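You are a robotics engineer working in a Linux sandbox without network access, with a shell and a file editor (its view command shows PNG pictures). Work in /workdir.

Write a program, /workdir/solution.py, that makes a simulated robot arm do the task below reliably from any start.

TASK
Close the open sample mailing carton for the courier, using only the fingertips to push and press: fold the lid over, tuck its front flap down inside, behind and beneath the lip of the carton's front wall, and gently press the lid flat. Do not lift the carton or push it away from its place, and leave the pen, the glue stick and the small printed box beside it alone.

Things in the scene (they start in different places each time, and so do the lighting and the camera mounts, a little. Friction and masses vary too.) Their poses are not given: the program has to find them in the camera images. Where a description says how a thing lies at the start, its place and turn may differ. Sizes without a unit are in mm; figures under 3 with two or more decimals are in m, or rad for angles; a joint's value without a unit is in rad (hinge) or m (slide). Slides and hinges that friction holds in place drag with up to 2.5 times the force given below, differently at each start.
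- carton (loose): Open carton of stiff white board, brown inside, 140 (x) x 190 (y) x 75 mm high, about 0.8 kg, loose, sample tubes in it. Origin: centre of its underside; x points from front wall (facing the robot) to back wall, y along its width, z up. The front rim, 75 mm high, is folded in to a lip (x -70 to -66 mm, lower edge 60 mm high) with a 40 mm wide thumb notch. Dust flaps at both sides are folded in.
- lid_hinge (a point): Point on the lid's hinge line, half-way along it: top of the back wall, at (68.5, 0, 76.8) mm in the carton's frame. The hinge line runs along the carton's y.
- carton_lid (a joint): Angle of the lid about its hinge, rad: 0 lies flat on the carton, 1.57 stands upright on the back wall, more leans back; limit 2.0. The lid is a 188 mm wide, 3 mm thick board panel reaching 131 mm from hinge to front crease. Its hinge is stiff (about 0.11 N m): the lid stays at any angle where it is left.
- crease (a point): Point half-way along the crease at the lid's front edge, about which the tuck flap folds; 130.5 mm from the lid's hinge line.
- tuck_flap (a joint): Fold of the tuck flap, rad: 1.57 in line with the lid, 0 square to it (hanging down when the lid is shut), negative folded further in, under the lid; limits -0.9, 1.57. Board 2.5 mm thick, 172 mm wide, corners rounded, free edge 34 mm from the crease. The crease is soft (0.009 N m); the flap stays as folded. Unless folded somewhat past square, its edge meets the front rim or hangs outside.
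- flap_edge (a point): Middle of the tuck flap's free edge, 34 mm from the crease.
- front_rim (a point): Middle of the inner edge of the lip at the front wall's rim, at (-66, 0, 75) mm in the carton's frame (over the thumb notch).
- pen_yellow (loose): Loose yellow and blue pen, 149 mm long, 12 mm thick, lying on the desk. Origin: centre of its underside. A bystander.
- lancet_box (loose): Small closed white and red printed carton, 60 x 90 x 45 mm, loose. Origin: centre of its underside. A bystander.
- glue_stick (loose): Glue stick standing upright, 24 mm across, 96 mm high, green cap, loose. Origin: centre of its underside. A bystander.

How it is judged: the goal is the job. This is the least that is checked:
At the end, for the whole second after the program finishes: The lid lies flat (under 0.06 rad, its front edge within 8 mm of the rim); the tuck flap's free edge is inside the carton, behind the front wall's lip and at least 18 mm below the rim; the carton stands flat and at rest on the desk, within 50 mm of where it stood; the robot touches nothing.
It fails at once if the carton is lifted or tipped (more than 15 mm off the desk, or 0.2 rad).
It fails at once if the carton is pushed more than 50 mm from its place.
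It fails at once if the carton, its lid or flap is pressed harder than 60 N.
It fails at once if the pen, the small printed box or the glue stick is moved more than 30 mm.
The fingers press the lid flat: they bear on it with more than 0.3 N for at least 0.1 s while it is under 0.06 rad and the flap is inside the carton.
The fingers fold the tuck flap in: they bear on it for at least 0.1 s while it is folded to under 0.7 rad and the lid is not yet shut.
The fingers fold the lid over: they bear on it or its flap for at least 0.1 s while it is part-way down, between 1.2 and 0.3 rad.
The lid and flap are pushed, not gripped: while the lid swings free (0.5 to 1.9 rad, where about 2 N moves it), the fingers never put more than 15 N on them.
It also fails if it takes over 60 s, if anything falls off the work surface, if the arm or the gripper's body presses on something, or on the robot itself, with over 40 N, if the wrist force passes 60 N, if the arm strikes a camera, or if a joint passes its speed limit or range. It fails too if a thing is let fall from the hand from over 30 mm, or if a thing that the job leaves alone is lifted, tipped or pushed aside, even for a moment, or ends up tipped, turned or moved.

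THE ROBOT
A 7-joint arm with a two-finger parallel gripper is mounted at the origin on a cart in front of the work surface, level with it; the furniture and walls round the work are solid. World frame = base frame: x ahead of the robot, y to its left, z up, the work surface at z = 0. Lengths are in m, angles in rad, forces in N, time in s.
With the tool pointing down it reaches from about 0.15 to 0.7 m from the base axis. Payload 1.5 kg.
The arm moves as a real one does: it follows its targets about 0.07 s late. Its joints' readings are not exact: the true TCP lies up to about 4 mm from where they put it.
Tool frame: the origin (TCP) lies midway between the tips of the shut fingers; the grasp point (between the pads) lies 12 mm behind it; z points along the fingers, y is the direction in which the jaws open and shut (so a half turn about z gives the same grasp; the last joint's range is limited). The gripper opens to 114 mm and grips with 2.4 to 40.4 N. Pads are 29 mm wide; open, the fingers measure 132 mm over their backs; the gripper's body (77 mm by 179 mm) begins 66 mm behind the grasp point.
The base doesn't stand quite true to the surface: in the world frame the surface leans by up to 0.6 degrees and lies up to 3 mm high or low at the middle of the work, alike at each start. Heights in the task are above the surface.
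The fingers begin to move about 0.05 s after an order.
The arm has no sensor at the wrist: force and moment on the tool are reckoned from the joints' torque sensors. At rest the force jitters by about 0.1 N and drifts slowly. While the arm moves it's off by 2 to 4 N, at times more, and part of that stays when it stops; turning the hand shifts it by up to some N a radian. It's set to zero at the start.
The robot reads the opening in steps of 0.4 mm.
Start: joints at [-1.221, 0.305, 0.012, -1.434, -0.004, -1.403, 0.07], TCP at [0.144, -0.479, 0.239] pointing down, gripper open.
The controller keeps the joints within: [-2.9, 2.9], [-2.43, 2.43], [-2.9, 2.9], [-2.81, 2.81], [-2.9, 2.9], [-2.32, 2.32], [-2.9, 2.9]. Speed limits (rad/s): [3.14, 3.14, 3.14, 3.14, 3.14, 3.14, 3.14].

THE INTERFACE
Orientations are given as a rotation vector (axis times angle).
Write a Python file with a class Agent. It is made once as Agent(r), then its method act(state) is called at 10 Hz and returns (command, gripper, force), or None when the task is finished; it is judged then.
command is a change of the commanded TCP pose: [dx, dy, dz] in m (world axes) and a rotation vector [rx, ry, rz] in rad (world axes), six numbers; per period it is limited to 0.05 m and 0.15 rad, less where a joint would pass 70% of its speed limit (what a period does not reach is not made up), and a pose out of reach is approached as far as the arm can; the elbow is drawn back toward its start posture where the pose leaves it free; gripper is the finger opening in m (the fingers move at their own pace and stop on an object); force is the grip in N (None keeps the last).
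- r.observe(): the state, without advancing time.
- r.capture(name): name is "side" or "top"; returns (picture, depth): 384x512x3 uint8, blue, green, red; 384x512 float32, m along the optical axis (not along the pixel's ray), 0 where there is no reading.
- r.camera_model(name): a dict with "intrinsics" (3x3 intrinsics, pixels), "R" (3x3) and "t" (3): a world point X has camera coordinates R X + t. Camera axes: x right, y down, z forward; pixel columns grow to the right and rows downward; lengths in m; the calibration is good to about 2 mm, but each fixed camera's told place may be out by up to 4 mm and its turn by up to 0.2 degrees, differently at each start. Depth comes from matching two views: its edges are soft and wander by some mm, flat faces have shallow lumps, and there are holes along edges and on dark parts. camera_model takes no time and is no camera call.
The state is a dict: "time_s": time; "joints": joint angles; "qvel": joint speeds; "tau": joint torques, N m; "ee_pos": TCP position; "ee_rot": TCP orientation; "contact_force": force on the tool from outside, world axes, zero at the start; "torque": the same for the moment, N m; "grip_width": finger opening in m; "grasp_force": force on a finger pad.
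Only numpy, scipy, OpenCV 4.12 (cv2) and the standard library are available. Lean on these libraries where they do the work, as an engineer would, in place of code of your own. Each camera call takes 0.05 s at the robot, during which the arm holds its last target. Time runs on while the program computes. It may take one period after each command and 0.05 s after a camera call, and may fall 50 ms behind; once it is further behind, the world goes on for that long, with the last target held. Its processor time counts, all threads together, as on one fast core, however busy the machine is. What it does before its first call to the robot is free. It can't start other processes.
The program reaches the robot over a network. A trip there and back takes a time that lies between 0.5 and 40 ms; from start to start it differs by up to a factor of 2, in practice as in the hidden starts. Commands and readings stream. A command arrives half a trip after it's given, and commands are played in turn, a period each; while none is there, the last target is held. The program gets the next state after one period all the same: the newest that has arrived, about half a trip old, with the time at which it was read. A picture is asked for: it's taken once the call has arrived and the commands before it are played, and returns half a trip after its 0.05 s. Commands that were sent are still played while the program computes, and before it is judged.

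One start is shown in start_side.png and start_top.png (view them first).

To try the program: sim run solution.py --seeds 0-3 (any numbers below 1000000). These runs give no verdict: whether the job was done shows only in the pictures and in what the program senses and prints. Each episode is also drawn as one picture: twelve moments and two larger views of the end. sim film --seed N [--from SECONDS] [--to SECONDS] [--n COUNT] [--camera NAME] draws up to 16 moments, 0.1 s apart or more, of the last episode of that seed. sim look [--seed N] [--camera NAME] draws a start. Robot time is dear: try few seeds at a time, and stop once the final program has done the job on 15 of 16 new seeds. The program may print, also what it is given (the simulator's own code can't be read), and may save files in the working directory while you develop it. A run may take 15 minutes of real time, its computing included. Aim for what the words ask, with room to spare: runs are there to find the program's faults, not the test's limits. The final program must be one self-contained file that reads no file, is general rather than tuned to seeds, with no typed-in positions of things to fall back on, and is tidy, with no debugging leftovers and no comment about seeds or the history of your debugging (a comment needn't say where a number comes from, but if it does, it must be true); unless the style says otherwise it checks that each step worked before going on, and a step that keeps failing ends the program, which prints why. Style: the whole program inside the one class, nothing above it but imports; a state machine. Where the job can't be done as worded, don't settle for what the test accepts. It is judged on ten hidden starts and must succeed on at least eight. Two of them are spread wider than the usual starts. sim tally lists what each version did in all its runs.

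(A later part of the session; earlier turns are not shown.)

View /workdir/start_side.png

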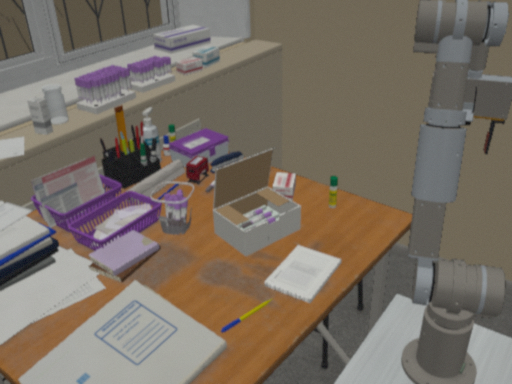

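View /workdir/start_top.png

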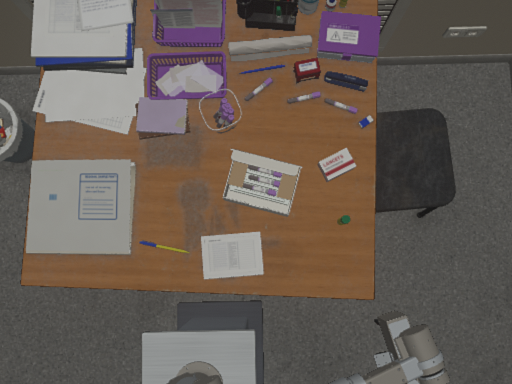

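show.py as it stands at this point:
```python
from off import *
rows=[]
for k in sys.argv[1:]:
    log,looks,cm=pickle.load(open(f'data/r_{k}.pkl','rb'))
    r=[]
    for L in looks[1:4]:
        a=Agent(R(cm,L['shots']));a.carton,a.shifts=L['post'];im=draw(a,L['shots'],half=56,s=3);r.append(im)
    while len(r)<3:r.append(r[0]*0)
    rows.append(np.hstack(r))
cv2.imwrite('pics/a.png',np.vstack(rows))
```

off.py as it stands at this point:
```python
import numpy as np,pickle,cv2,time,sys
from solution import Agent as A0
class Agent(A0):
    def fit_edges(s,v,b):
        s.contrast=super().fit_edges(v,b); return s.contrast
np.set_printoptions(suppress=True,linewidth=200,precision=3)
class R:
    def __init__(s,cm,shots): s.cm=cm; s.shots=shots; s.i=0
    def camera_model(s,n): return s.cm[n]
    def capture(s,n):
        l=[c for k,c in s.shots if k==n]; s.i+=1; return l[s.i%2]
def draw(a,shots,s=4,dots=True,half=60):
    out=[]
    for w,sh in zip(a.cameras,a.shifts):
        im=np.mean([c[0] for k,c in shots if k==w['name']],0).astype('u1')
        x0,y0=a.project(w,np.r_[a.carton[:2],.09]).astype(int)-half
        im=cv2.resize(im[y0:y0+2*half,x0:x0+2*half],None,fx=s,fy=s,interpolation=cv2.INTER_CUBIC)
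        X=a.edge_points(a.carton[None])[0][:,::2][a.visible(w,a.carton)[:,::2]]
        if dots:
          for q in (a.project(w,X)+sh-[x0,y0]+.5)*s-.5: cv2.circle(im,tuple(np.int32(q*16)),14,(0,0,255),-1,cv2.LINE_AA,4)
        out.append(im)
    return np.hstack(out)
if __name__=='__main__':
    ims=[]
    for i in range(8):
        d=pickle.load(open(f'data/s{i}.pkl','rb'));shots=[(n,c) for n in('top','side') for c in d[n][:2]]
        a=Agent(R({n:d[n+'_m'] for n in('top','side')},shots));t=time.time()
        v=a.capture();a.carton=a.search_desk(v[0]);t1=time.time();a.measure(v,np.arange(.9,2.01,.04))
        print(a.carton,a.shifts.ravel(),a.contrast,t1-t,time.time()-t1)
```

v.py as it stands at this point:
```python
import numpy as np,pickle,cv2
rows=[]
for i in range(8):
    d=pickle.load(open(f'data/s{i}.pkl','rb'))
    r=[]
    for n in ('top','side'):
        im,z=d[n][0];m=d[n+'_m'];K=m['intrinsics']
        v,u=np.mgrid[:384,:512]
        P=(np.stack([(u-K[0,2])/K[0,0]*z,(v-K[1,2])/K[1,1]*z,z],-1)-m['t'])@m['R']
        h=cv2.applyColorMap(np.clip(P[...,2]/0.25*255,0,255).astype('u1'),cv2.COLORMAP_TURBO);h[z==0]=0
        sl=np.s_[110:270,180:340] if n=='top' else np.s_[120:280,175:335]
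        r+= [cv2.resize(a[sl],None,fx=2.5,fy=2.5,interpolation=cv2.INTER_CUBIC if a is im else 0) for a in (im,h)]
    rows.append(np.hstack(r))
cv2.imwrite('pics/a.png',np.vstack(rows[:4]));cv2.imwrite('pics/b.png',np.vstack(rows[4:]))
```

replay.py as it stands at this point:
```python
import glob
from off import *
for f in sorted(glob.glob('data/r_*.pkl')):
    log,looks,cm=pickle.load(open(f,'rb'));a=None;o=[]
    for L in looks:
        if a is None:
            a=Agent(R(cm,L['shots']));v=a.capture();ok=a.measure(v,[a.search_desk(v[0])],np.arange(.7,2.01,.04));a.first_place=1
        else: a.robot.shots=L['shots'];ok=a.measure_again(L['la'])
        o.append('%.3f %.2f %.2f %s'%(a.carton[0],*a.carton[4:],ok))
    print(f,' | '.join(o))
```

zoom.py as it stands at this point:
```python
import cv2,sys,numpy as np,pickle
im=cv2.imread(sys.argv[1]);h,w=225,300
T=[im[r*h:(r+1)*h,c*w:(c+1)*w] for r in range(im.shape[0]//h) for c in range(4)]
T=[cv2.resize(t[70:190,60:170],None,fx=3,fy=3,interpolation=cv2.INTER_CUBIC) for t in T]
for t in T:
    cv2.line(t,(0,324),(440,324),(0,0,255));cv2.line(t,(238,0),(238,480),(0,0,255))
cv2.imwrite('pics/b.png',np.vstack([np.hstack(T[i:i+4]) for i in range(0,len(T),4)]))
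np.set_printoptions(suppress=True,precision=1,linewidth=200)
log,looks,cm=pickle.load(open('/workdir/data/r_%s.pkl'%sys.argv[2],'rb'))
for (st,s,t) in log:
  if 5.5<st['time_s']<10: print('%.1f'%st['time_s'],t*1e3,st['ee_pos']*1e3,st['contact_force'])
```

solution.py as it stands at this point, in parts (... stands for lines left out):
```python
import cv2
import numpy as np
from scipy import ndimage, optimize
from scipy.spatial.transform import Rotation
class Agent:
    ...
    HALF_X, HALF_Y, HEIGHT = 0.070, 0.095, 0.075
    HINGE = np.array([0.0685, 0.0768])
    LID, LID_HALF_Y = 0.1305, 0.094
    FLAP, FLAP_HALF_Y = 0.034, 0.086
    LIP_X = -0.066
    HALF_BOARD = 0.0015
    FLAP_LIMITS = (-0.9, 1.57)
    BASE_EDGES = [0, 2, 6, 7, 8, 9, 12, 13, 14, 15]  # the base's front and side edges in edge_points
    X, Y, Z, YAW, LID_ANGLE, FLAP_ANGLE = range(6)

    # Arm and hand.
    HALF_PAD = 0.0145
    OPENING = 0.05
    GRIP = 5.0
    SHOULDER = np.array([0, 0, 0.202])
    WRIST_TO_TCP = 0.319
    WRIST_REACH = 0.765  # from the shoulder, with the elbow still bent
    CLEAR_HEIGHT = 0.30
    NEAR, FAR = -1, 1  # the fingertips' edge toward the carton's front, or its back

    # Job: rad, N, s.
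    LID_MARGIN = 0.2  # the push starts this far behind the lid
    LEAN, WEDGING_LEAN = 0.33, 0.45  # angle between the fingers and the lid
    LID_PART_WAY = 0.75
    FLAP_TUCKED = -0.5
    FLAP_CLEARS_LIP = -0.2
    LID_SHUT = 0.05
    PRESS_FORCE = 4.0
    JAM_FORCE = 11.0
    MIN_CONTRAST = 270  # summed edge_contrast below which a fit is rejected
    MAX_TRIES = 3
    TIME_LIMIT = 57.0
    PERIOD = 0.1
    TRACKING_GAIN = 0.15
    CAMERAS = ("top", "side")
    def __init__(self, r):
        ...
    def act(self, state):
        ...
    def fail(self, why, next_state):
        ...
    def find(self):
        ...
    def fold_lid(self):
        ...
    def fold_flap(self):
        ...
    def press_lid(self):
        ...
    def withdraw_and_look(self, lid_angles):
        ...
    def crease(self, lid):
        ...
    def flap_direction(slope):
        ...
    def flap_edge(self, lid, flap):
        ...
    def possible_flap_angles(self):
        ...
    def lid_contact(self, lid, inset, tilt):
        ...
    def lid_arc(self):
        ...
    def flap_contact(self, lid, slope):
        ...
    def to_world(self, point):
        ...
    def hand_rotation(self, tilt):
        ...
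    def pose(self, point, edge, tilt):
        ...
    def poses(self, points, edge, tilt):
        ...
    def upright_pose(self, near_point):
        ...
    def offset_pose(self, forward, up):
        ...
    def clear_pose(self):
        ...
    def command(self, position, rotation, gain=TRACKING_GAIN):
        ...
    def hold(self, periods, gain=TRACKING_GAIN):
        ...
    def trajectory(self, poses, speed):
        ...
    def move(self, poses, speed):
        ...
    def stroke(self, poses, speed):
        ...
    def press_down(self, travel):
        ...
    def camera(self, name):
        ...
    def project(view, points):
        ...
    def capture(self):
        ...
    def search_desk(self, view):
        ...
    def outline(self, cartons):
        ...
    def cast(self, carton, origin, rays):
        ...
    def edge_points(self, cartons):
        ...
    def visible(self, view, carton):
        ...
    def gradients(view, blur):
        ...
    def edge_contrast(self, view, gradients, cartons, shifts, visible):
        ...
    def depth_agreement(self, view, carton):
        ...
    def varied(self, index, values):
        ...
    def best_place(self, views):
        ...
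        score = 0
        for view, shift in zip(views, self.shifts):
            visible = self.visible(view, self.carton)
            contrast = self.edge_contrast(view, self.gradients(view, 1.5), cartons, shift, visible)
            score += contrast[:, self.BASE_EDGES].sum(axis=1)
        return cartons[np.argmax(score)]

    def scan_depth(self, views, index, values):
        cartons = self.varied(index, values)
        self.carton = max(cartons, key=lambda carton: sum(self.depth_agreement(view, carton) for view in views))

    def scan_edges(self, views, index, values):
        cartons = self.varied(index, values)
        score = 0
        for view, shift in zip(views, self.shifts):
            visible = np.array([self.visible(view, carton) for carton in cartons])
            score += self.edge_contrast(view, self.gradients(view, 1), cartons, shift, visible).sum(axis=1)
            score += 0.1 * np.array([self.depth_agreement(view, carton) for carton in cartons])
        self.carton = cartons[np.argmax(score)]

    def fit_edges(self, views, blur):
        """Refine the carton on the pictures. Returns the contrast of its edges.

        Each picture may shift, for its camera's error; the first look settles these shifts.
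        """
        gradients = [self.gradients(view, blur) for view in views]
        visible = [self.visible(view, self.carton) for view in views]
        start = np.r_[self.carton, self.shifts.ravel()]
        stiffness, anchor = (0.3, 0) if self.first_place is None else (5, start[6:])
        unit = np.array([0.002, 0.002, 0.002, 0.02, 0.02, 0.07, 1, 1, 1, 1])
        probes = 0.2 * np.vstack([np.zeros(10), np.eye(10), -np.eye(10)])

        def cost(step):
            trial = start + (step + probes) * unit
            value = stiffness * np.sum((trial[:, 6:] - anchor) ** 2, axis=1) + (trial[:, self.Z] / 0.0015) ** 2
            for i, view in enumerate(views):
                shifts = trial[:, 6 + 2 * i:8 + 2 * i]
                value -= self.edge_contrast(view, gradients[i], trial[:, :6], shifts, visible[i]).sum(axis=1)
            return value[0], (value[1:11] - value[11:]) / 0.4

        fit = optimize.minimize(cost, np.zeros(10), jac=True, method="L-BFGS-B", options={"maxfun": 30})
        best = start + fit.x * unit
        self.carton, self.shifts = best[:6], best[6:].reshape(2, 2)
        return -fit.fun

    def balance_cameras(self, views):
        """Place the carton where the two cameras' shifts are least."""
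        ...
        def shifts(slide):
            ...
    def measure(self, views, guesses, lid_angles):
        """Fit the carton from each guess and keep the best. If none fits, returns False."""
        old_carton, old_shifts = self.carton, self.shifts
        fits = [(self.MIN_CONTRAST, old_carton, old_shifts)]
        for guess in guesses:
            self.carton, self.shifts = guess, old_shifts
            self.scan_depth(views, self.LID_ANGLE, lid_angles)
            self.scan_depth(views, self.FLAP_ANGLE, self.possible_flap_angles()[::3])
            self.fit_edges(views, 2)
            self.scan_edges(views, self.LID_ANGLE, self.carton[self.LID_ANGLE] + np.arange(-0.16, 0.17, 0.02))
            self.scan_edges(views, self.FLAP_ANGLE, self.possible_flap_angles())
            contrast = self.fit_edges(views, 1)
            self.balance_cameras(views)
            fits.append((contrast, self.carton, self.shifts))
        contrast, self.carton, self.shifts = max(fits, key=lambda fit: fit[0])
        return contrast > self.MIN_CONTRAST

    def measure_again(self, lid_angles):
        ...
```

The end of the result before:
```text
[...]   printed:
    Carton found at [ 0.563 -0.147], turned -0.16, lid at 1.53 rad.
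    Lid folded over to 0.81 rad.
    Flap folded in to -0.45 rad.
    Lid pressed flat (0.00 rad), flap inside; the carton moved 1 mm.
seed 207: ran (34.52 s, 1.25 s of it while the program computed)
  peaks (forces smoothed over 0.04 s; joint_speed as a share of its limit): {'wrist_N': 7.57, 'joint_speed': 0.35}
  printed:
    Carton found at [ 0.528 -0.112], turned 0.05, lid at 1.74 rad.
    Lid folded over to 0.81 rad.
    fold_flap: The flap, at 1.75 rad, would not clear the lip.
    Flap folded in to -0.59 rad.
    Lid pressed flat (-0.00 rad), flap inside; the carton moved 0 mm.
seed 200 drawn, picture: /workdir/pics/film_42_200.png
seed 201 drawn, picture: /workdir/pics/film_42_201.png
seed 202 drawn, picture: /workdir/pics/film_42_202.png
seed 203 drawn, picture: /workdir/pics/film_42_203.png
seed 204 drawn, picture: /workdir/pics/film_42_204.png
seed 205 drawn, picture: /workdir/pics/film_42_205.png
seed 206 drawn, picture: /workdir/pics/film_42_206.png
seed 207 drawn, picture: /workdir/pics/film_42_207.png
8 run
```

```bash
cd /workdir; cat solution.py devtail.py > dev.py; sim run dev.py --seeds 207 | tee r.txt; k=$(grep ' id ' r.txt | awk '{print $2}'); python3 show.py $k; sed "s#data/r_\*#data/r_$k#" curves.py > c2.py; python3 c2.py
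```

View /workdir/pics/a.png

```text
seed 207: ran (34.53 s, 1.26 s of it while the program computed)
  peaks (forces smoothed over 0.04 s; joint_speed as a share of its limit): {'wrist_N': 7.57, 'joint_speed': 0.35}
  printed:
      0.1 find      0.5280 -0.1124 0.0004 0.051 1.744 0.702 [ 1.6  1.8 -2.2  0.2] True c=361 cpu=1.06
    Carton found at [ 0.528 -0.112], turned 0.05, lid at 1.74 rad.
      9.2 fold_lid  0.5283 -0.1124 0.0005 0.049 0.813 0.680 [ 1.7  1.7 -2.2  0.5] True c=351 cpu=1.34
    Lid folded over to 0.81 rad.
     16.1 fold_flap 0.5281 -0.1124 0.0011 0.049 0.803 1.751 [ 1.7  1.8 -2.3  0.4] True c=373 cpu=1.01
    fold_flap: The flap, at 1.75 rad, would not clear the lip.
     23.1 fold_flap 0.5280 -0.1123 0.0008 0.044 0.801 -0.586 [ 1.7  1.9 -2.3  0.4] True c=358 cpu=0.98
    Flap folded in to -0.59 rad.
     32.7 press_lid 0.5282 -0.1125 0.0007 0.054 -0.003 -0.901 [ 1.7  1.8 -2.2  0.4] True c=377 cpu=1.11
    Lid pressed flat (-0.00 rad), flap inside; the carton moved 0 mm.
    id 1528304
seed 207 drawn, picture: /workdir/pics/film_43_207.png
1 run
data/r_1528304.pkl fold_flap 1.75
 e   0   0  17   7  12  21  24  20  11   5   9   8   7   9  11  12  12  11  11  11  11  11  11  12  13  12  10   7   6   8   6
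 d  13  13  14  14  15  16  16  15  13  12  10   9   7   6   4   3   2   2   1   0   0   0   0   0   0   0   0   1   1   2   3
 e   0   1   2   3   5   7   8   9   9   9   8   8   8   9   9  10  11  12  11  10   8   5   7   7   5   3   6   9  11  12   2
 d  11  12  13  14  14  12  10   8   6   4   3   2   1   0   0   0   0   0   1   2   2   3   4   5   6   7   8  10  11  11  12
data/r_1528304.pkl fold_flap -0.59
 e   0   0  11  17  17  19  19  15   7   8   9   7   8   9  11  12  11  11  10  10  10  10  11  11  12  12  11   8   6   8   8
 d  16  17  17  17  17  15  13  11   9   8   7   5   4   3   2   1   1   0   0   0   0   0   0   0   0   0   1   2   3   4   5
 e   0   2   6   8  10   8   7   6   6   5   4   3   3   3   4   6   8  10  11  13  12   9   8   7   5   2   5   8  11  11   0
 d  13  13  11   8   7   5   4   3   2   2   1   0   0   0   0   0   0   0   0   1   1   2   3   4   5   6   7   8   9  11  11
    -9  -8  -7  -7  -6  -5  -4  -3  -3  -2  -1   0   1   1   2   3   4   5   5   6   7   8   9   9  10  11  12  13  13  14  15
```

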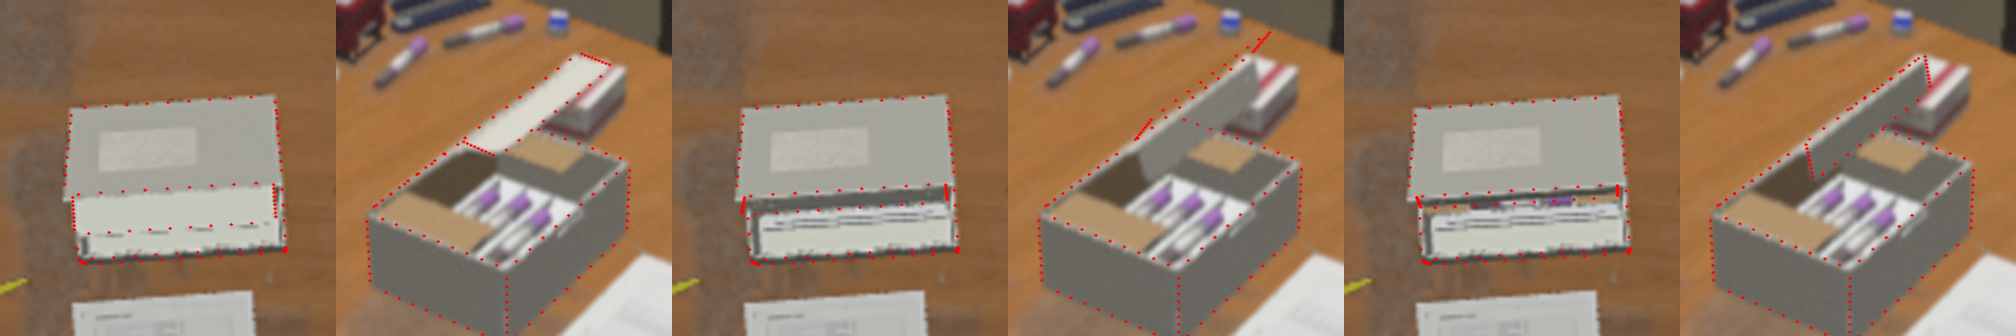

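```bash
cd /workdir; python3 - <<'E'
s=open('solution.py').read()
def rep(a,b):
    global s
    assert s.count(a)==1,a
    s=s.replace(a,b)
rep("""        fit = optimize.minimize(cost, np.zeros(10), jac=True, method="L-BFGS-B", options={"maxfun": 30})
""","""        span = np.array([10, 10, 3, 8, 8, 2, 5, 5, 5, 5])
        fit = optimize.minimize(cost, np.zeros(10), jac=True, method="L-BFGS-B",
                                bounds=optimize.Bounds(-span, span), options={"maxfun": 30})
""")
rep("FLAP_TUCKED = -0.5","FLAP_TUCKED = -0.53")
open('solution.py','w').write(s)
E
python3 replay.py; python3 - <<'E'
import os,sys;os.chdir('/workdir');sys.path.insert(0,'.')
from off import *
for i in range(8):
    d=pickle.load(open(f'data/s{i}.pkl','rb'));shots=[(n,c) for n in('top','side') for c in d[n][1:3]]
    a=Agent(R({n:d[n+'_m'] for n in('top','side')},shots));v=a.capture();a.measure(v,[a.search_desk(v[0])],np.arange(.7,2.01,.04));print(a.carton,int(a.contrast))
E
```

```text
data/r_1508964.pkl 0.579 1.62 0.91 True | 0.579 0.81 0.94 True | 0.579 0.80 -0.40 True | 0.579 -0.01 -0.78 True
data/r_1524000.pkl 0.542 1.69 1.01 True | 0.542 0.80 1.40 True
data/r_1528304.pkl 0.528 1.74 0.71 True | 0.528 0.81 0.67 True | 0.529 0.80 1.69 True | 0.528 0.80 -0.58 True | 0.528 -0.01 -0.90 True
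data/r_1570227.pkl 0.559 1.69 1.48 True | 0.558 0.80 1.05 True | 0.558 0.78 -0.43 True | 0.558 -0.01 -0.84 True
data/r_1579744.pkl 0.577 1.63 0.64 True | 0.577 0.78 0.71 True | 0.578 0.00 1.44 True
data/r_1585585.pkl 0.551 1.40 0.64 True | 0.551 0.81 0.71 True | 0.551 0.81 0.14 True | 0.551 0.80 -0.26 True | 0.551 -0.01 -0.78 True
data/r_1597243.pkl 0.561 1.31 1.03 True | 0.560 0.81 0.70 True | 0.560 0.80 -0.37 True | 0.561 -0.02 -0.60 True
data/r_1650806.pkl 0.559 1.47 0.79 True | 0.559 0.80 0.77 True | 0.560 0.77 -0.35 True | 0.559 -0.01 -0.90 True
data/r_1866473.pkl 0.582 1.66 0.89 True | 0.582 0.77 1.01 True | 0.582 0.75 -0.40 True | 0.582 -0.01 -0.90 True
data/r_1873885.pkl 0.567 1.82 0.85 True | 0.567 0.79 0.87 True | 0.567 0.78 -0.40 True | 0.566 -0.02 -0.90 True
data/r_2010056.pkl 0.586 1.71 1.38 True | 0.580 0.86 1.01 True
data/r_2042003.pkl 0.565 1.82 0.48 True | 0.565 0.77 0.48 True
[ 0.559 -0.046 -0.    -0.347  1.693  1.478] 382
[ 0.559 -0.055  0.001  0.316  1.471  0.788] 336
[ 0.579 -0.156  0.    -0.287  1.625  0.902] 372
[ 0.551 -0.158  0.     0.051  1.401  0.64 ] 382
[ 0.577 -0.106  0.    -0.301  1.633  0.638] 400
[ 0.561  0.006  0.    -0.15   1.311  1.037] 399
[ 0.567 -0.226  0.001 -0.087  1.816  0.852] 357
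[ 0.582 -0.139  0.     0.249  1.558  1.696] 367
```

```bash
cd /workdir; cat > trace.py <<'E'
from off import *
class T(Agent): pass
for n in('scan_depth','scan_edges','fit_edges'):
    def mk(n):
        def f(s,*a):
            r=getattr(Agent,n)(s,*a);print('  ',n,s.carton,s.shifts.ravel(),r);return r
        return f
    setattr(T,n,mk(n))
log,looks,cm=pickle.load(open('data/r_1528304.pkl','rb'));L=looks[2]
a=T(R(cm,L['shots']));a.first_place=1;a.carton,a.shifts=looks[1]['post'];a.measure_again(L['la'])
v=a.capture();a.carton[5]=-.4;vals=np.arange(-.9,1.57,.06)[[7,8,9,38,39,40,41]];C=a.varied(5,vals);print(vals)
for w,sh in zip(v,a.shifts):
    vis=np.array([a.visible(w,c) for c in C]);print(a.edge_contrast(w,a.gradients(w,1),C,sh,vis).round(0));print(np.array([a.depth_agreement(w,c) for c in C])*.1)
d=pickle.load(open(f'data/s7.pkl','rb'));shots=[(n,c) for n in('top','side') for c in d[n][1:3]]
a=T(R({n:d[n+'_m'] for n in('top','side')},shots));v=a.capture();a.measure(v,[a.search_desk(v[0])],np.arange(.7,2.01,.04))
E
python3 trace.py
```

```text
   scan_depth [ 0.528 -0.112  0.     0.049  0.773  0.68 ] [ 1.695  1.733 -2.202  0.466] None
   scan_depth [ 0.528 -0.112  0.     0.049  0.773 -0.72 ] [ 1.695  1.733 -2.202  0.466] None
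   fit_edges [ 0.528 -0.113  0.     0.047  0.81  -0.785] [ 1.699  1.636 -2.212  0.44 ] 398.70298157872605
   scan_edges [ 0.528 -0.113  0.     0.047  0.83  -0.785] [ 1.699  1.636 -2.212  0.44 ] None
   scan_edges [ 0.528 -0.113  0.     0.047  0.83   1.56 ] [ 1.699  1.636 -2.212  0.44 ] None
   fit_edges [ 0.528 -0.112  0.001  0.05   0.809  1.7  ] [ 1.826  1.719 -2.326  0.314] 372.57993139458097
[-0.48 -0.42 -0.36  1.38  1.44  1.5   1.56]
[[30.  0. 29. 34. 13. 20.  0.  6.  1.  0. 11.  1.  0. 21.  1.  0. 15.  1.]
 [30.  0. 29. 34. 13. 23.  0.  6.  1.  0. 11.  1.  0. 21.  1.  0. 15.  1.]
 [30.  0. 29. 34. 13. 22.  0.  6.  1.  0. 11.  2.  0. 21.  1.  0. 15.  1.]
 [30.  0. 29. 34. 13.  7.  0.  4.  1.  0. 11.  3.  0. 21.  1.  0. 15.  2.]
 [30.  0. 29. 34. 13.  6.  0.  4.  1.  0. 11.  2.  0. 21.  1.  0. 15.  1.]
 [30.  0. 29. 34. 13.  4.  0.  4.  1.  0. 11.  2.  0. 21.  1.  0. 15.  1.]
 [30.  0. 29. 34. 13.  9.  0.  4.  1.  0. 11.  2.  0. 21.  1.  0. 15.  1.]]
[12.862 13.188 12.188 -2.375 -2.079 -1.989 -1.418]
[[23.  0. 11. 19. 26.  4. 15. 13.  1. 12. 16.  3.  0. 11. 11.  0. 18.  3.]
 [23.  0. 11. 19. 26.  5. 15. 13.  1. 12. 16.  3.  0. 11. 11.  0. 18.  3.]
 [23.  0. 11. 19. 26.  6. 15. 13.  1. 12. 16.  3.  0. 11. 11.  0. 18.  3.]
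 [23.  0. 11. 19. 26. 10. 15. 13.  1. 12. 16.  3.  0. 11. 11.  0. 18.  1.]
 [23.  0. 11. 19. 26.  0. 15. 13.  1. 12. 16.  4.  0. 11. 11.  0. 18.  1.]
 [23.  0. 11. 19. 26.  0. 15. 13.  1. 12. 16.  4.  0. 11. 11.  0. 18.  1.]
 [23.  0. 11. 20. 26.  0. 15. 13.  1. 12. 16.  5.  0. 11. 11.  0. 18.  2.]]
[ 0.005 -1.658 -3.436 -0.8   -0.5   -0.5   -0.1  ]
   scan_depth [ 0.588 -0.138  0.     0.25   1.54   1.   ] [0. 0. 0. 0.] None
   scan_depth [ 0.588 -0.138  0.     0.25   1.54   1.44 ] [0. 0. 0. 0.] None
   fit_edges [ 0.579 -0.136  0.     0.243  1.565  1.58 ] [ 1.966 -0.419 -1.055 -0.055] 376.18038428202675
   scan_edges [ 0.579 -0.136  0.     0.243  1.585  1.58 ] [ 1.966 -0.419 -1.055 -0.055] None
   scan_edges [ 0.579 -0.136  0.     0.243  1.585  1.56 ] [ 1.966 -0.419 -1.055 -0.055] None
   fit_edges [ 0.579 -0.136  0.     0.249  1.558  1.696] [ 2.024 -0.972 -0.917 -0.04 ] 367.44833787752964
```

```bash
cd /workdir; python3 - <<'E'
s=open('solution.py').read()
def rep(a,b):
    global s
    assert s.count(a)==1,a
    s=s.replace(a,b)
rep("""    BASE_EDGES = [0, 2, 6, 7, 8, 9, 12, 13, 14, 15]  # the base's front and side edges in edge_points
""","""    BASE_EDGES = [0, 2, 6, 7, 8, 9, 12, 13, 14, 15]  # indices into edge_points
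    LID_EDGES, FLAP_EDGES = [4, 10, 16], [5, 11, 17]
""")
rep("def scan_edges(self, views, index, values):","def scan_edges(self, views, index, values, edges):")
rep("""            score += self.edge_contrast(view, self.gradients(view, 1), cartons, shift, visible).sum(axis=1)
""","""            score += self.edge_contrast(view, self.gradients(view, 1), cartons, shift, visible)[:, edges].sum(axis=1)
""")
rep("""            self.scan_edges(views, self.LID_ANGLE, self.carton[self.LID_ANGLE] + np.arange(-0.16, 0.17, 0.02))
            self.scan_edges(views, self.FLAP_ANGLE, self.possible_flap_angles())
""","""            nearby = self.carton[self.LID_ANGLE] + np.arange(-0.16, 0.17, 0.02)
            self.scan_edges(views, self.LID_ANGLE, nearby, self.LID_EDGES)
            self.scan_edges(views, self.FLAP_ANGLE, self.possible_flap_angles(), self.FLAP_EDGES)
""")
open('solution.py','w').write(s)
E
python3 replay.py; cat > init.py <<'E'
from off import *
for i in range(8):
  o=[]
  for sl in (np.s_[:2],np.s_[1:],np.s_[::2]):
    d=pickle.load(open(f'data/s{i}.pkl','rb'));shots=[(n,c) for n in('top','side') for c in d[n][sl]]
    a=Agent(R({n:d[n+'_m'] for n in('top','side')},shots));v=a.capture();a.measure(v,[a.search_desk(v[0])],np.arange(.7,2.01,.04));o.append(str(a.carton[[0,3,4,5]])+str(int(a.contrast)))
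  print(*o)
# stress: perturbed guesses on every flap-stage image
import glob
rng=np.random.default_rng(0)
for f in sorted(glob.glob('data/r_*.pkl')):
    log,looks,cm=pickle.load(open(f,'rb'))
    for L in looks[1:]:
        o=[]
        for j in range(5):
            a=Agent(R(cm,L['shots']));a.first_place=1;a.carton,a.shifts=[x.copy() for x in L['post']];a.carton[[0,1,3]]+=rng.normal(size=3)*[.004,.003,.03];a.shifts+=rng.normal(size=(2,2))*.3
            a.measure_again(L['la']+rng.uniform(0,.03));o.append('%.2f/%.2f'%tuple(a.carton[4:]))
        print(f[7:14],L['state'],*o)
E
python3 init.py
```

```text
data/r_1508964.pkl 0.579 1.62 0.91 True | 0.579 0.81 0.94 True | 0.579 0.80 -0.40 True | 0.579 -0.01 -0.78 True
data/r_1524000.pkl 0.542 1.69 1.01 True | 0.542 0.80 1.08 True
data/r_1528304.pkl 0.528 1.74 0.71 True | 0.528 0.81 0.67 True | 0.528 0.81 -0.41 True | 0.528 0.81 -0.59 True | 0.528 -0.00 -0.90 True
data/r_1570227.pkl 0.559 1.69 1.48 True | 0.558 0.80 1.04 True | 0.558 0.78 -0.42 True | 0.558 -0.01 -0.84 True
data/r_1579744.pkl 0.577 1.63 0.64 True | 0.577 0.78 0.71 True | 0.578 0.00 1.45 True
data/r_1585585.pkl 0.551 1.42 0.50 True | 0.551 0.81 0.70 True | 0.551 0.81 0.14 True | 0.551 0.80 -0.27 True | 0.551 -0.01 -0.78 True
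data/r_1597243.pkl 0.561 1.32 0.80 True | 0.560 0.81 0.70 True | 0.560 0.80 -0.37 True | 0.561 -0.02 -0.60 True
data/r_1650806.pkl 0.559 1.47 0.79 True | 0.559 0.78 0.78 True | 0.560 0.77 -0.35 True | 0.559 -0.01 -0.90 True
data/r_1866473.pkl 0.582 1.66 0.89 True | 0.582 0.77 1.01 True | 0.582 0.75 -0.40 True | 0.582 -0.01 -0.90 True
data/r_1873885.pkl 0.567 1.82 0.85 True | 0.567 0.79 0.85 True | 0.567 0.78 -0.40 True | 0.566 -0.02 -0.72 True
data/r_2010056.pkl 0.586 1.71 1.38 True | 0.580 0.86 1.01 True
data/r_2042003.pkl 0.564 1.82 0.48 True | 0.565 0.77 0.48 True
[ 0.559 -0.348  1.692  1.483]382 [ 0.559 -0.345  1.743  1.012]388 [ 0.559 -0.347  1.692  1.483]382
[0.559 0.315 1.472 0.788]337 [0.559 0.316 1.471 0.788]336 [0.559 0.316 1.471 0.791]336
[ 0.579 -0.288  1.624  0.906]372 [ 0.579 -0.287  1.625  0.902]372 [ 0.579 -0.288  1.624  0.905]372
[0.551 0.051 1.418 0.496]391 [0.551 0.051 1.418 0.499]390 [0.551 0.052 1.419 0.49 ]391
[ 0.577 -0.302  1.633  0.646]400 [ 0.577 -0.301  1.633  0.638]400 [ 0.577 -0.301  1.633  0.641]399
[ 0.561 -0.16   1.322  0.761]410 [ 0.561 -0.16   1.321  0.768]410 [ 0.561 -0.159  1.314  0.807]410
[ 0.567 -0.088  1.815  0.856]357 [ 0.567 -0.087  1.816  0.852]357 [ 0.567 -0.088  1.816  0.855]357
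[0.582 0.241 1.656 0.885]384 [0.582 0.242 1.635 0.954]385 [0.582 0.242 1.636 0.953]385
1508964 fold_lid 0.81/0.94 0.81/0.94 0.81/0.95 0.81/0.95 0.81/0.94
1508964 fold_flap 0.80/-0.40 0.80/-0.40 0.80/-0.39 0.80/-0.41 0.80/-0.40
1508964 press_lid -0.01/-0.72 -0.02/-0.90 -0.01/-0.48 -0.01/-0.84 -0.01/-0.84
1524000 fold_lid 0.80/1.08 0.80/1.07 0.79/1.12 0.80/1.07 0.80/1.06
1528304 fold_lid 0.81/0.67 0.81/0.66 0.81/0.67 0.81/0.67 0.81/0.67
1528304 fold_flap 0.81/-0.41 0.80/-0.41 0.80/-0.42 0.81/-0.42 0.80/-0.42
1528304 fold_flap 0.80/-0.46 0.81/-0.52 0.80/-0.59 0.81/-0.53 0.80/-0.58
1528304 press_lid -0.00/-0.90 0.00/-0.60 -0.00/-0.90 -0.00/-0.90 -0.01/-0.90
1570227 fold_lid 0.80/1.04 0.80/1.04 0.80/1.04 0.80/1.04 0.80/1.04
1570227 fold_flap 0.78/-0.42 0.78/-0.42 0.78/-0.42 0.78/-0.42 0.78/-0.42
1570227 press_lid -0.01/-0.24 -0.00/-0.48 -0.01/-0.18 -0.01/-0.54 -0.01/-0.36
1579744 fold_lid 0.78/0.71 0.78/0.71 0.78/0.70 0.78/0.71 0.78/0.71
1579744 press_lid -0.01/1.55 0.01/1.40 0.01/1.40 -0.01/1.50 -0.00/1.50
1585585 fold_lid 0.81/0.71 0.81/0.71 0.81/0.71 0.81/0.71 0.81/0.71
1585585 fold_flap 0.81/0.14 0.81/0.14 0.81/0.15 0.81/0.15 0.81/0.14
1585585 fold_flap 0.80/-0.27 0.80/-0.27 0.80/-0.27 0.80/-0.27 0.80/-0.27
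1585585 press_lid -0.01/-0.54 -0.00/-0.60 -0.01/-0.60 -0.01/-0.78 -0.01/-0.78
1597243 fold_lid 0.81/0.71 0.81/0.70 0.81/0.70 0.81/0.69 0.81/0.70
1597243 fold_flap 0.80/-0.37 0.80/-0.37 0.80/-0.38 0.80/-0.37 0.80/-0.37
1597243 press_lid -0.02/-0.18 -0.02/-0.66 -0.02/-0.78 -0.02/-0.48 -0.02/-0.72
1650806 fold_lid 0.78/0.79 0.78/0.80 0.78/0.80 0.78/0.79 0.78/0.79
1650806 fold_flap 0.77/-0.34 0.77/-0.35 0.77/-0.35 0.77/-0.35 0.77/-0.34
1650806 press_lid -0.01/-0.90 -0.01/-0.90 -0.01/-0.90 -0.00/-0.18 -0.01/-0.90
1866473 fold_lid 0.77/1.00 0.77/0.99 0.77/1.00 0.77/1.02 0.77/1.02
1866473 fold_flap 0.75/-0.40 0.75/-0.40 0.75/-0.40 0.75/-0.40 0.75/-0.40
1866473 press_lid -0.01/-0.90 -0.01/-0.90 -0.01/-0.90 -0.01/-0.84 -0.01/-0.84
1873885 fold_lid 0.79/0.85 0.80/0.86 0.79/0.85 0.79/0.85 0.79/0.85
1873885 fold_flap 0.79/-0.39 0.78/-0.40 0.78/-0.40 0.78/-0.39 0.78/-0.39
1873885 press_lid -0.02/-0.90 -0.02/-0.90 -0.02/-0.90 -0.02/-0.12 -0.02/-0.72
2010056 fold_lid 0.86/1.01 0.86/1.01 0.86/1.01 0.86/1.01 0.86/1.01
2042003 fold_lid 0.77/0.48 0.77/0.49 0.77/0.48 0.77/0.48 0.77/0.49
```

```bash
cd /workdir; sim run solution.py --seeds 300-307 | grep -v drawn
```

```text
seed 300: ran (28.2 s, 1.6 s of it while the program computed)
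  peaks (forces smoothed over 0.04 s; joint_speed as a share of its limit): {'wrist_N': 10.63, 'joint_speed': 0.33}
  printed:
    Carton found at [0.548 0.005], turned -0.18, lid at 1.70 rad.
    Lid folded over to 0.86 rad.
    Flap folded in to -0.45 rad.
    Lid pressed flat (0.00 rad), flap inside; the carton moved 6 mm.
seed 301: ran (28.22 s, 1.4 s of it while the program computed)
  peaks (forces smoothed over 0.04 s; joint_speed as a share of its limit): {'wrist_N': 7.63, 'joint_speed': 0.28}
  printed:
    Carton found at [ 0.558 -0.11 ], turned 0.29, lid at 1.76 rad.
    Lid folded over to 0.79 rad.
    Flap folded in to -0.47 rad.
    Lid pressed flat (-0.01 rad), flap inside; the carton moved 1 mm.
seed 302: ran (27.63 s, 1.37 s of it while the program computed)
  peaks (forces smoothed over 0.04 s; joint_speed as a share of its limit): {'wrist_N': 7.97, 'joint_speed': 0.33}
  printed:
    Carton found at [ 0.597 -0.043], turned 0.04, lid at 1.36 rad.
    Lid folded over to 0.85 rad.
    Flap folded in to -0.57 rad.
    Lid pressed flat (-0.00 rad), flap inside; the carton moved 3 mm.
seed 303: ran (27.26 s, 1.16 s of it while the program computed)
  peaks (forces smoothed over 0.04 s; joint_speed as a share of its limit): {'wrist_N': 6.78, 'joint_speed': 0.3}
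  printed:
    Carton found at [ 0.585 -0.134], turned -0.03, lid at 1.40 rad.
    Lid folded over to 0.83 rad.
    Flap folded in to -0.59 rad.
    Lid pressed flat (-0.01 rad), flap inside; the carton moved 1 mm.
seed 304: ran (27.46 s, 1.12 s of it while the program computed)
  peaks (forces smoothed over 0.04 s; joint_speed as a share of its limit): {'wrist_N': 7.7, 'joint_speed': 0.34}
  printed:
    Carton found at [ 0.56 -0.13], turned 0.08, lid at 1.43 rad.
    Lid folded over to 0.81 rad.
    Flap folded in to -0.46 rad.
    Lid pressed flat (-0.00 rad), flap inside; the carton moved 1 mm.
seed 305: ran (27.24 s, 1.23 s of it while the program computed)
  peaks (forces smoothed over 0.04 s; joint_speed as a share of its limit): {'wrist_N': 8.55, 'joint_speed': 0.29}
  printed:
    Carton found at [0.527 0.022], turned 0.04, lid at 1.33 rad.
    Lid folded over to 0.83 rad.
    Flap folded in to -0.50 rad.
    Lid pressed flat (0.00 rad), flap inside; the carton moved 1 mm.
seed 306: ran (28.17 s, 1.27 s of it while the program computed)
  peaks (forces smoothed over 0.04 s; joint_speed as a share of its limit): {'wrist_N': 7.5, 'joint_speed': 0.28}
  printed:
    Carton found at [ 0.537 -0.176], turned 0.25, lid at 1.82 rad.
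    Lid folded over to 0.77 rad.
    Flap folded in to -0.54 rad.
    Lid pressed flat (-0.01 rad), flap inside; the carton moved 1 mm.
seed 307: ran (27.29 s, 1.22 s of it while the program computed)
  peaks (forces smoothed over 0.04 s; joint_speed as a share of its limit): {'wrist_N': 7.19, 'joint_speed': 0.34}
  printed:
    Carton found at [ 0.553 -0.098], turned 0.10, lid at 1.41 rad.
    Lid folded over to 0.84 rad.
    Flap folded in to -0.49 rad.
    Lid pressed flat (-0.01 rad), flap inside; the carton moved 0 mm.
8 run
```

```bash
cd /workdir; sim run solution.py --seeds 308-315 | grep -v drawn; python3 - <<'E'
import cv2,glob,numpy as np
T=[]
for s in range(300,316):
    im=cv2.imread(glob.glob(f'pics/film_*_{s}.png')[0]);t=im[675+170:675+420,600+130:600+480].copy();t=cv2.resize(t,None,fx=1.4,fy=1.4,interpolation=cv2.INTER_CUBIC);cv2.putText(t,str(s),(5,20),0,.7,(0,255,255),2);T.append(t)
cv2.imwrite('pics/a.png',np.vstack([np.hstack(T[i:i+4]) for i in range(0,16,4)]))
# bystanders: first against last side frame
T=[]
for s in range(300,316):
    im=cv2.imread(glob.glob(f'pics/film_*_{s}.png')[0]);a=im[:225,:300];b=im[450:675,900:1200];T.append(cv2.resize(np.clip(cv2.absdiff(a,b).astype(int)*3,0,255).astype('u1'),None,fx=1.5,fy=1.5))
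cv2.imwrite('pics/b.png',np.vstack([np.hstack(T[i:i+4]) for i in range(0,16,4)]))
E
sim tally
```

View /workdir/pics/a.png

View /workdir/pics/b.png

```text
seed 308: ran (26.86 s, 0.96 s of it while the program computed)
  peaks (forces smoothed over 0.04 s; joint_speed as a share of its limit): {'wrist_N': 7.23, 'joint_speed': 0.37}
  printed:
    Carton found at [ 0.559 -0.096], turned -0.12, lid at 1.42 rad.
    Lid folded over to 0.80 rad.
    Flap folded in to -0.45 rad.
    Lid pressed flat (-0.00 rad), flap inside; the carton moved 1 mm.
seed 309: ran (27.32 s, 0.94 s of it while the program computed)
  peaks (forces smoothed over 0.04 s; joint_speed as a share of its limit): {'wrist_N': 8.06, 'joint_speed': 0.32}
  printed:
    Carton found at [ 0.57  -0.121], turned 0.08, lid at 1.44 rad.
    Lid folded over to 0.83 rad.
    Flap folded in to -0.69 rad.
    Lid pressed flat (-0.00 rad), flap inside; the carton moved 2 mm.
seed 310: ran (34.42 s, 1.15 s of it while the program computed)
  peaks (forces smoothed over 0.04 s; joint_speed as a share of its limit): {'wrist_N': 7.44, 'joint_speed': 0.29}
  printed:
    Carton found at [ 0.582 -0.135], turned 0.12, lid at 1.45 rad.
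    Lid folded over to 0.82 rad.
    fold_flap: The flap, at -0.19 rad, would not clear the lip.
    Flap folded in to -0.66 rad.
    Lid pressed flat (-0.01 rad), flap inside; the carton moved 1 mm.
seed 311: ran (27.67 s, 1.29 s of it while the program computed)
  peaks (forces smoothed over 0.04 s; joint_speed as a share of its limit): {'wrist_N': 8.34, 'joint_speed': 0.33}
  printed:
    Carton found at [ 0.548 -0.176], turned 0.14, lid at 1.40 rad.
    Lid folded over to 0.84 rad.
    Flap folded in to -0.55 rad.
    Lid pressed flat (-0.00 rad), flap inside; the carton moved 1 mm.
seed 312: ran (27.24 s, 1.34 s of it while the program computed)
  peaks (forces smoothed over 0.04 s; joint_speed as a share of its limit): {'wrist_N': 6.58, 'joint_speed': 0.26}
  printed:
    Carton found at [ 0.59  -0.207], turned -0.34, lid at 1.60 rad.
    Lid folded over to 0.82 rad.
    Flap folded in to -0.63 rad.
    Lid pressed flat (-0.02 rad), flap inside; the carton moved 0 mm.
seed 313: ran (27.65 s, 1.28 s of it while the program computed)
  peaks (forces smoothed over 0.04 s; joint_speed as a share of its limit): {'wrist_N': 8.15, 'joint_speed': 0.35}
  printed:
    Carton found at [ 0.553 -0.024], turned -0.07, lid at 1.63 rad.
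    Lid folded over to 0.80 rad.
    Flap folded in to -0.51 rad.
    Lid pressed flat (-0.01 rad), flap inside; the carton moved 1 mm.
seed 314: ran (27.72 s, 1.64 s of it while the program computed)
  peaks (forces smoothed over 0.04 s; joint_speed as a share of its limit): {'wrist_N': 7.38, 'joint_speed': 0.34}
  printed:
    Carton found at [ 0.547 -0.193], turned 0.04, lid at 1.40 rad.
    Lid folded over to 0.84 rad.
    Flap folded in to -0.56 rad.
    Lid pressed flat (-0.01 rad), flap inside; the carton moved 0 mm.
seed 315: ran (28.57 s, 1.62 s of it while the program computed)
  peaks (forces smoothed over 0.04 s; joint_speed as a share of its limit): {'wrist_N': 9.15, 'joint_speed': 0.31}
  printed:
    Carton found at [ 0.556 -0.051], turned 0.16, lid at 1.81 rad.
    Lid folded over to 0.80 rad.
    Flap folded in to -0.56 rad.
    Lid pressed flat (-0.00 rad), flap inside; the carton moved 3 mm.
8 run
versions 1-1: 8 runs
version 2, ex1.py: 1 runs, on seeds 3; peak wrist force 3 N, highest fall 0 mm, largest shift of a thing to be left alone 0 mm
version 3, dev.py: 2 runs, on seeds 0-1; peak wrist force 10 N, highest fall 0 mm, largest shift of a thing to be left alone 1 mm
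version 4, dev.py: 6 runs, on seeds 2-7; peak wrist force 8 N, highest fall 0 mm, largest shift of a thing to be left alone 2 mm
version 5, fault1.py: 1 runs, on seeds 3; peak wrist force 7 N, highest fall 0 mm, largest shift of a thing to be left alone 0 mm
version 6, fault2.py: 1 runs, on seeds 4; peak wrist force 8 N, highest fall 0 mm, largest shift of a thing to be left alone 0 mm
version 7, solution.py: 8 runs, on seeds 100-107; peak wrist force 10 N, highest fall 0 mm, largest shift of a thing to be left alone 34 mm
version 8, dev.py: 1 runs, on seeds 100; peak wrist force 9 N, highest fall 0 mm, largest shift of a thing to be left alone 37 mm
version 9, dev.py: 3 runs, on seeds 100,106-107; peak wrist force 9 N, highest fall 0 mm, largest shift of a thing to be left alone 86 mm
version 10, lidonly.py: 3 runs, on seeds 100,106-107; peak wrist force 4 N, highest fall 0 mm, largest shift of a thing to be left alone 6 mm
version 11, solution.py: 8 runs, on seeds 200-207; peak wrist force 10 N, highest fall 0 mm, largest shift of a thing to be left alone 1 mm
version 12, dev.py: 1 runs, on seeds 207; peak wrist force 8 N, highest fall 0 mm, largest shift of a thing to be left alone 0 mm
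version 13, solution.py as it stands: 16 runs, on seeds 300-315; peak wrist force 11 N, highest fall 0 mm, largest shift of a thing to be left alone 6 mm
```

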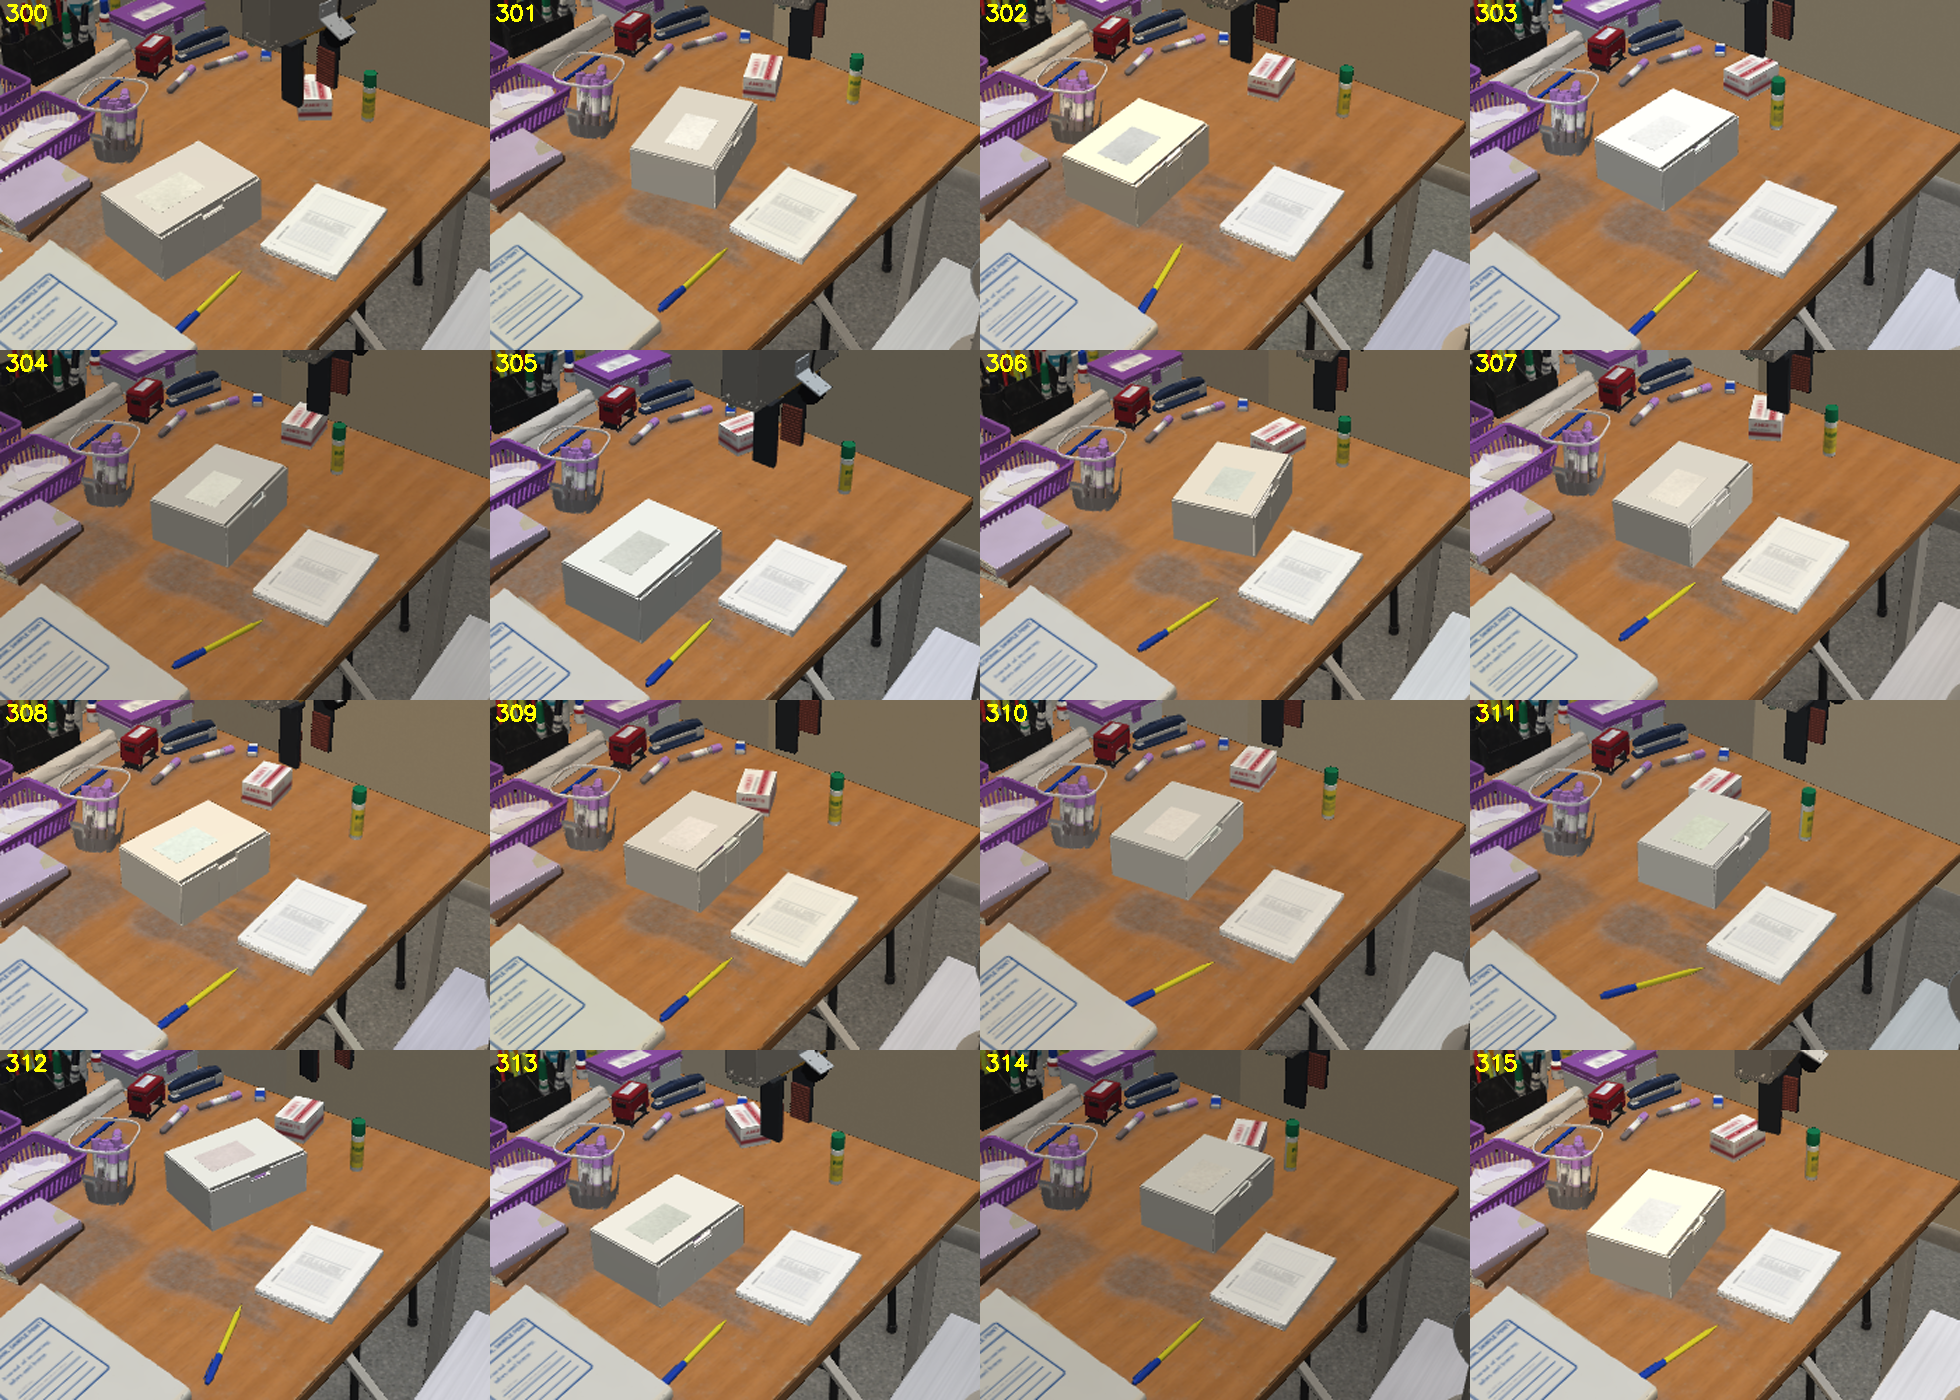

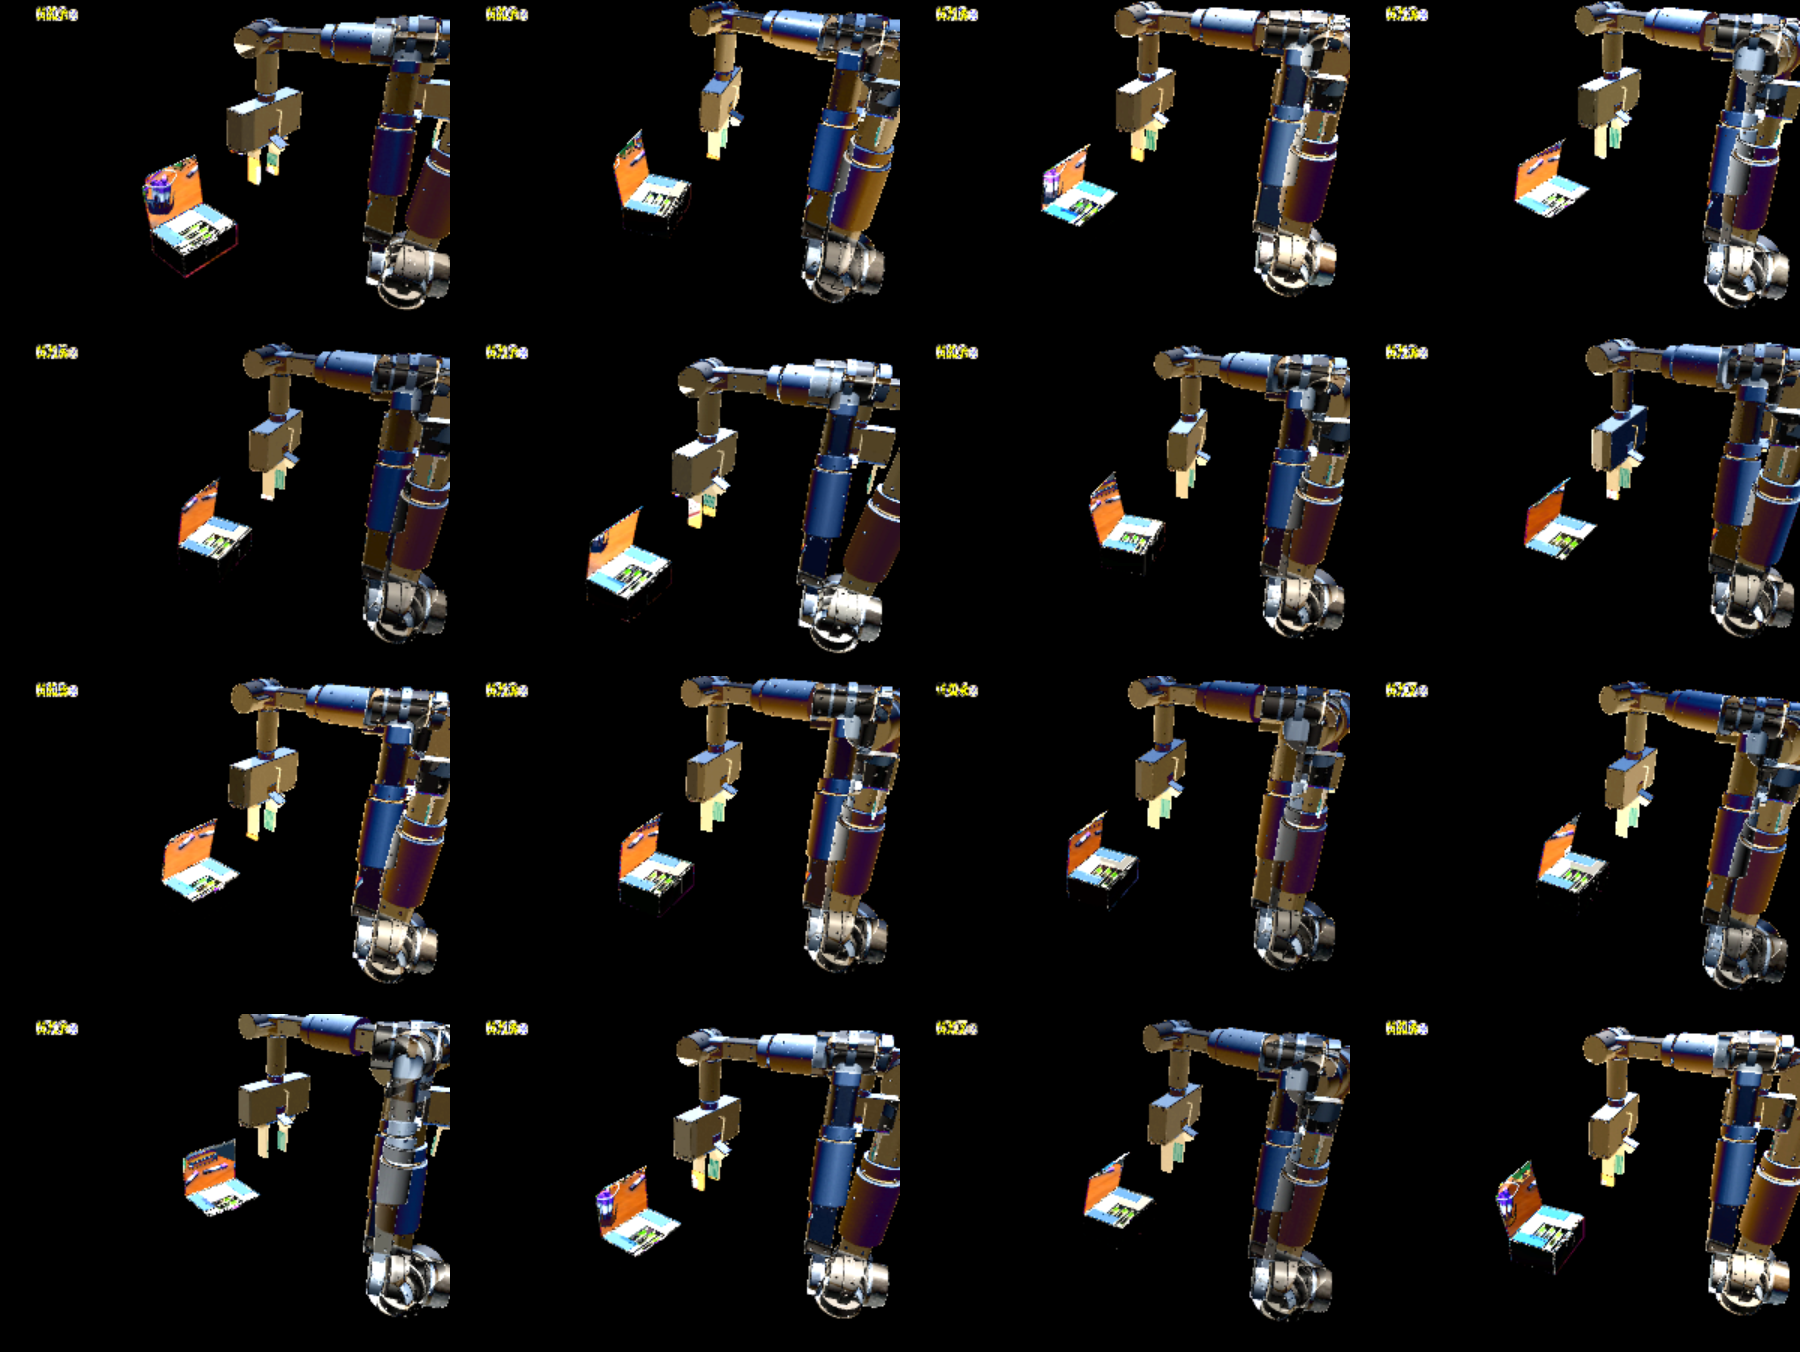

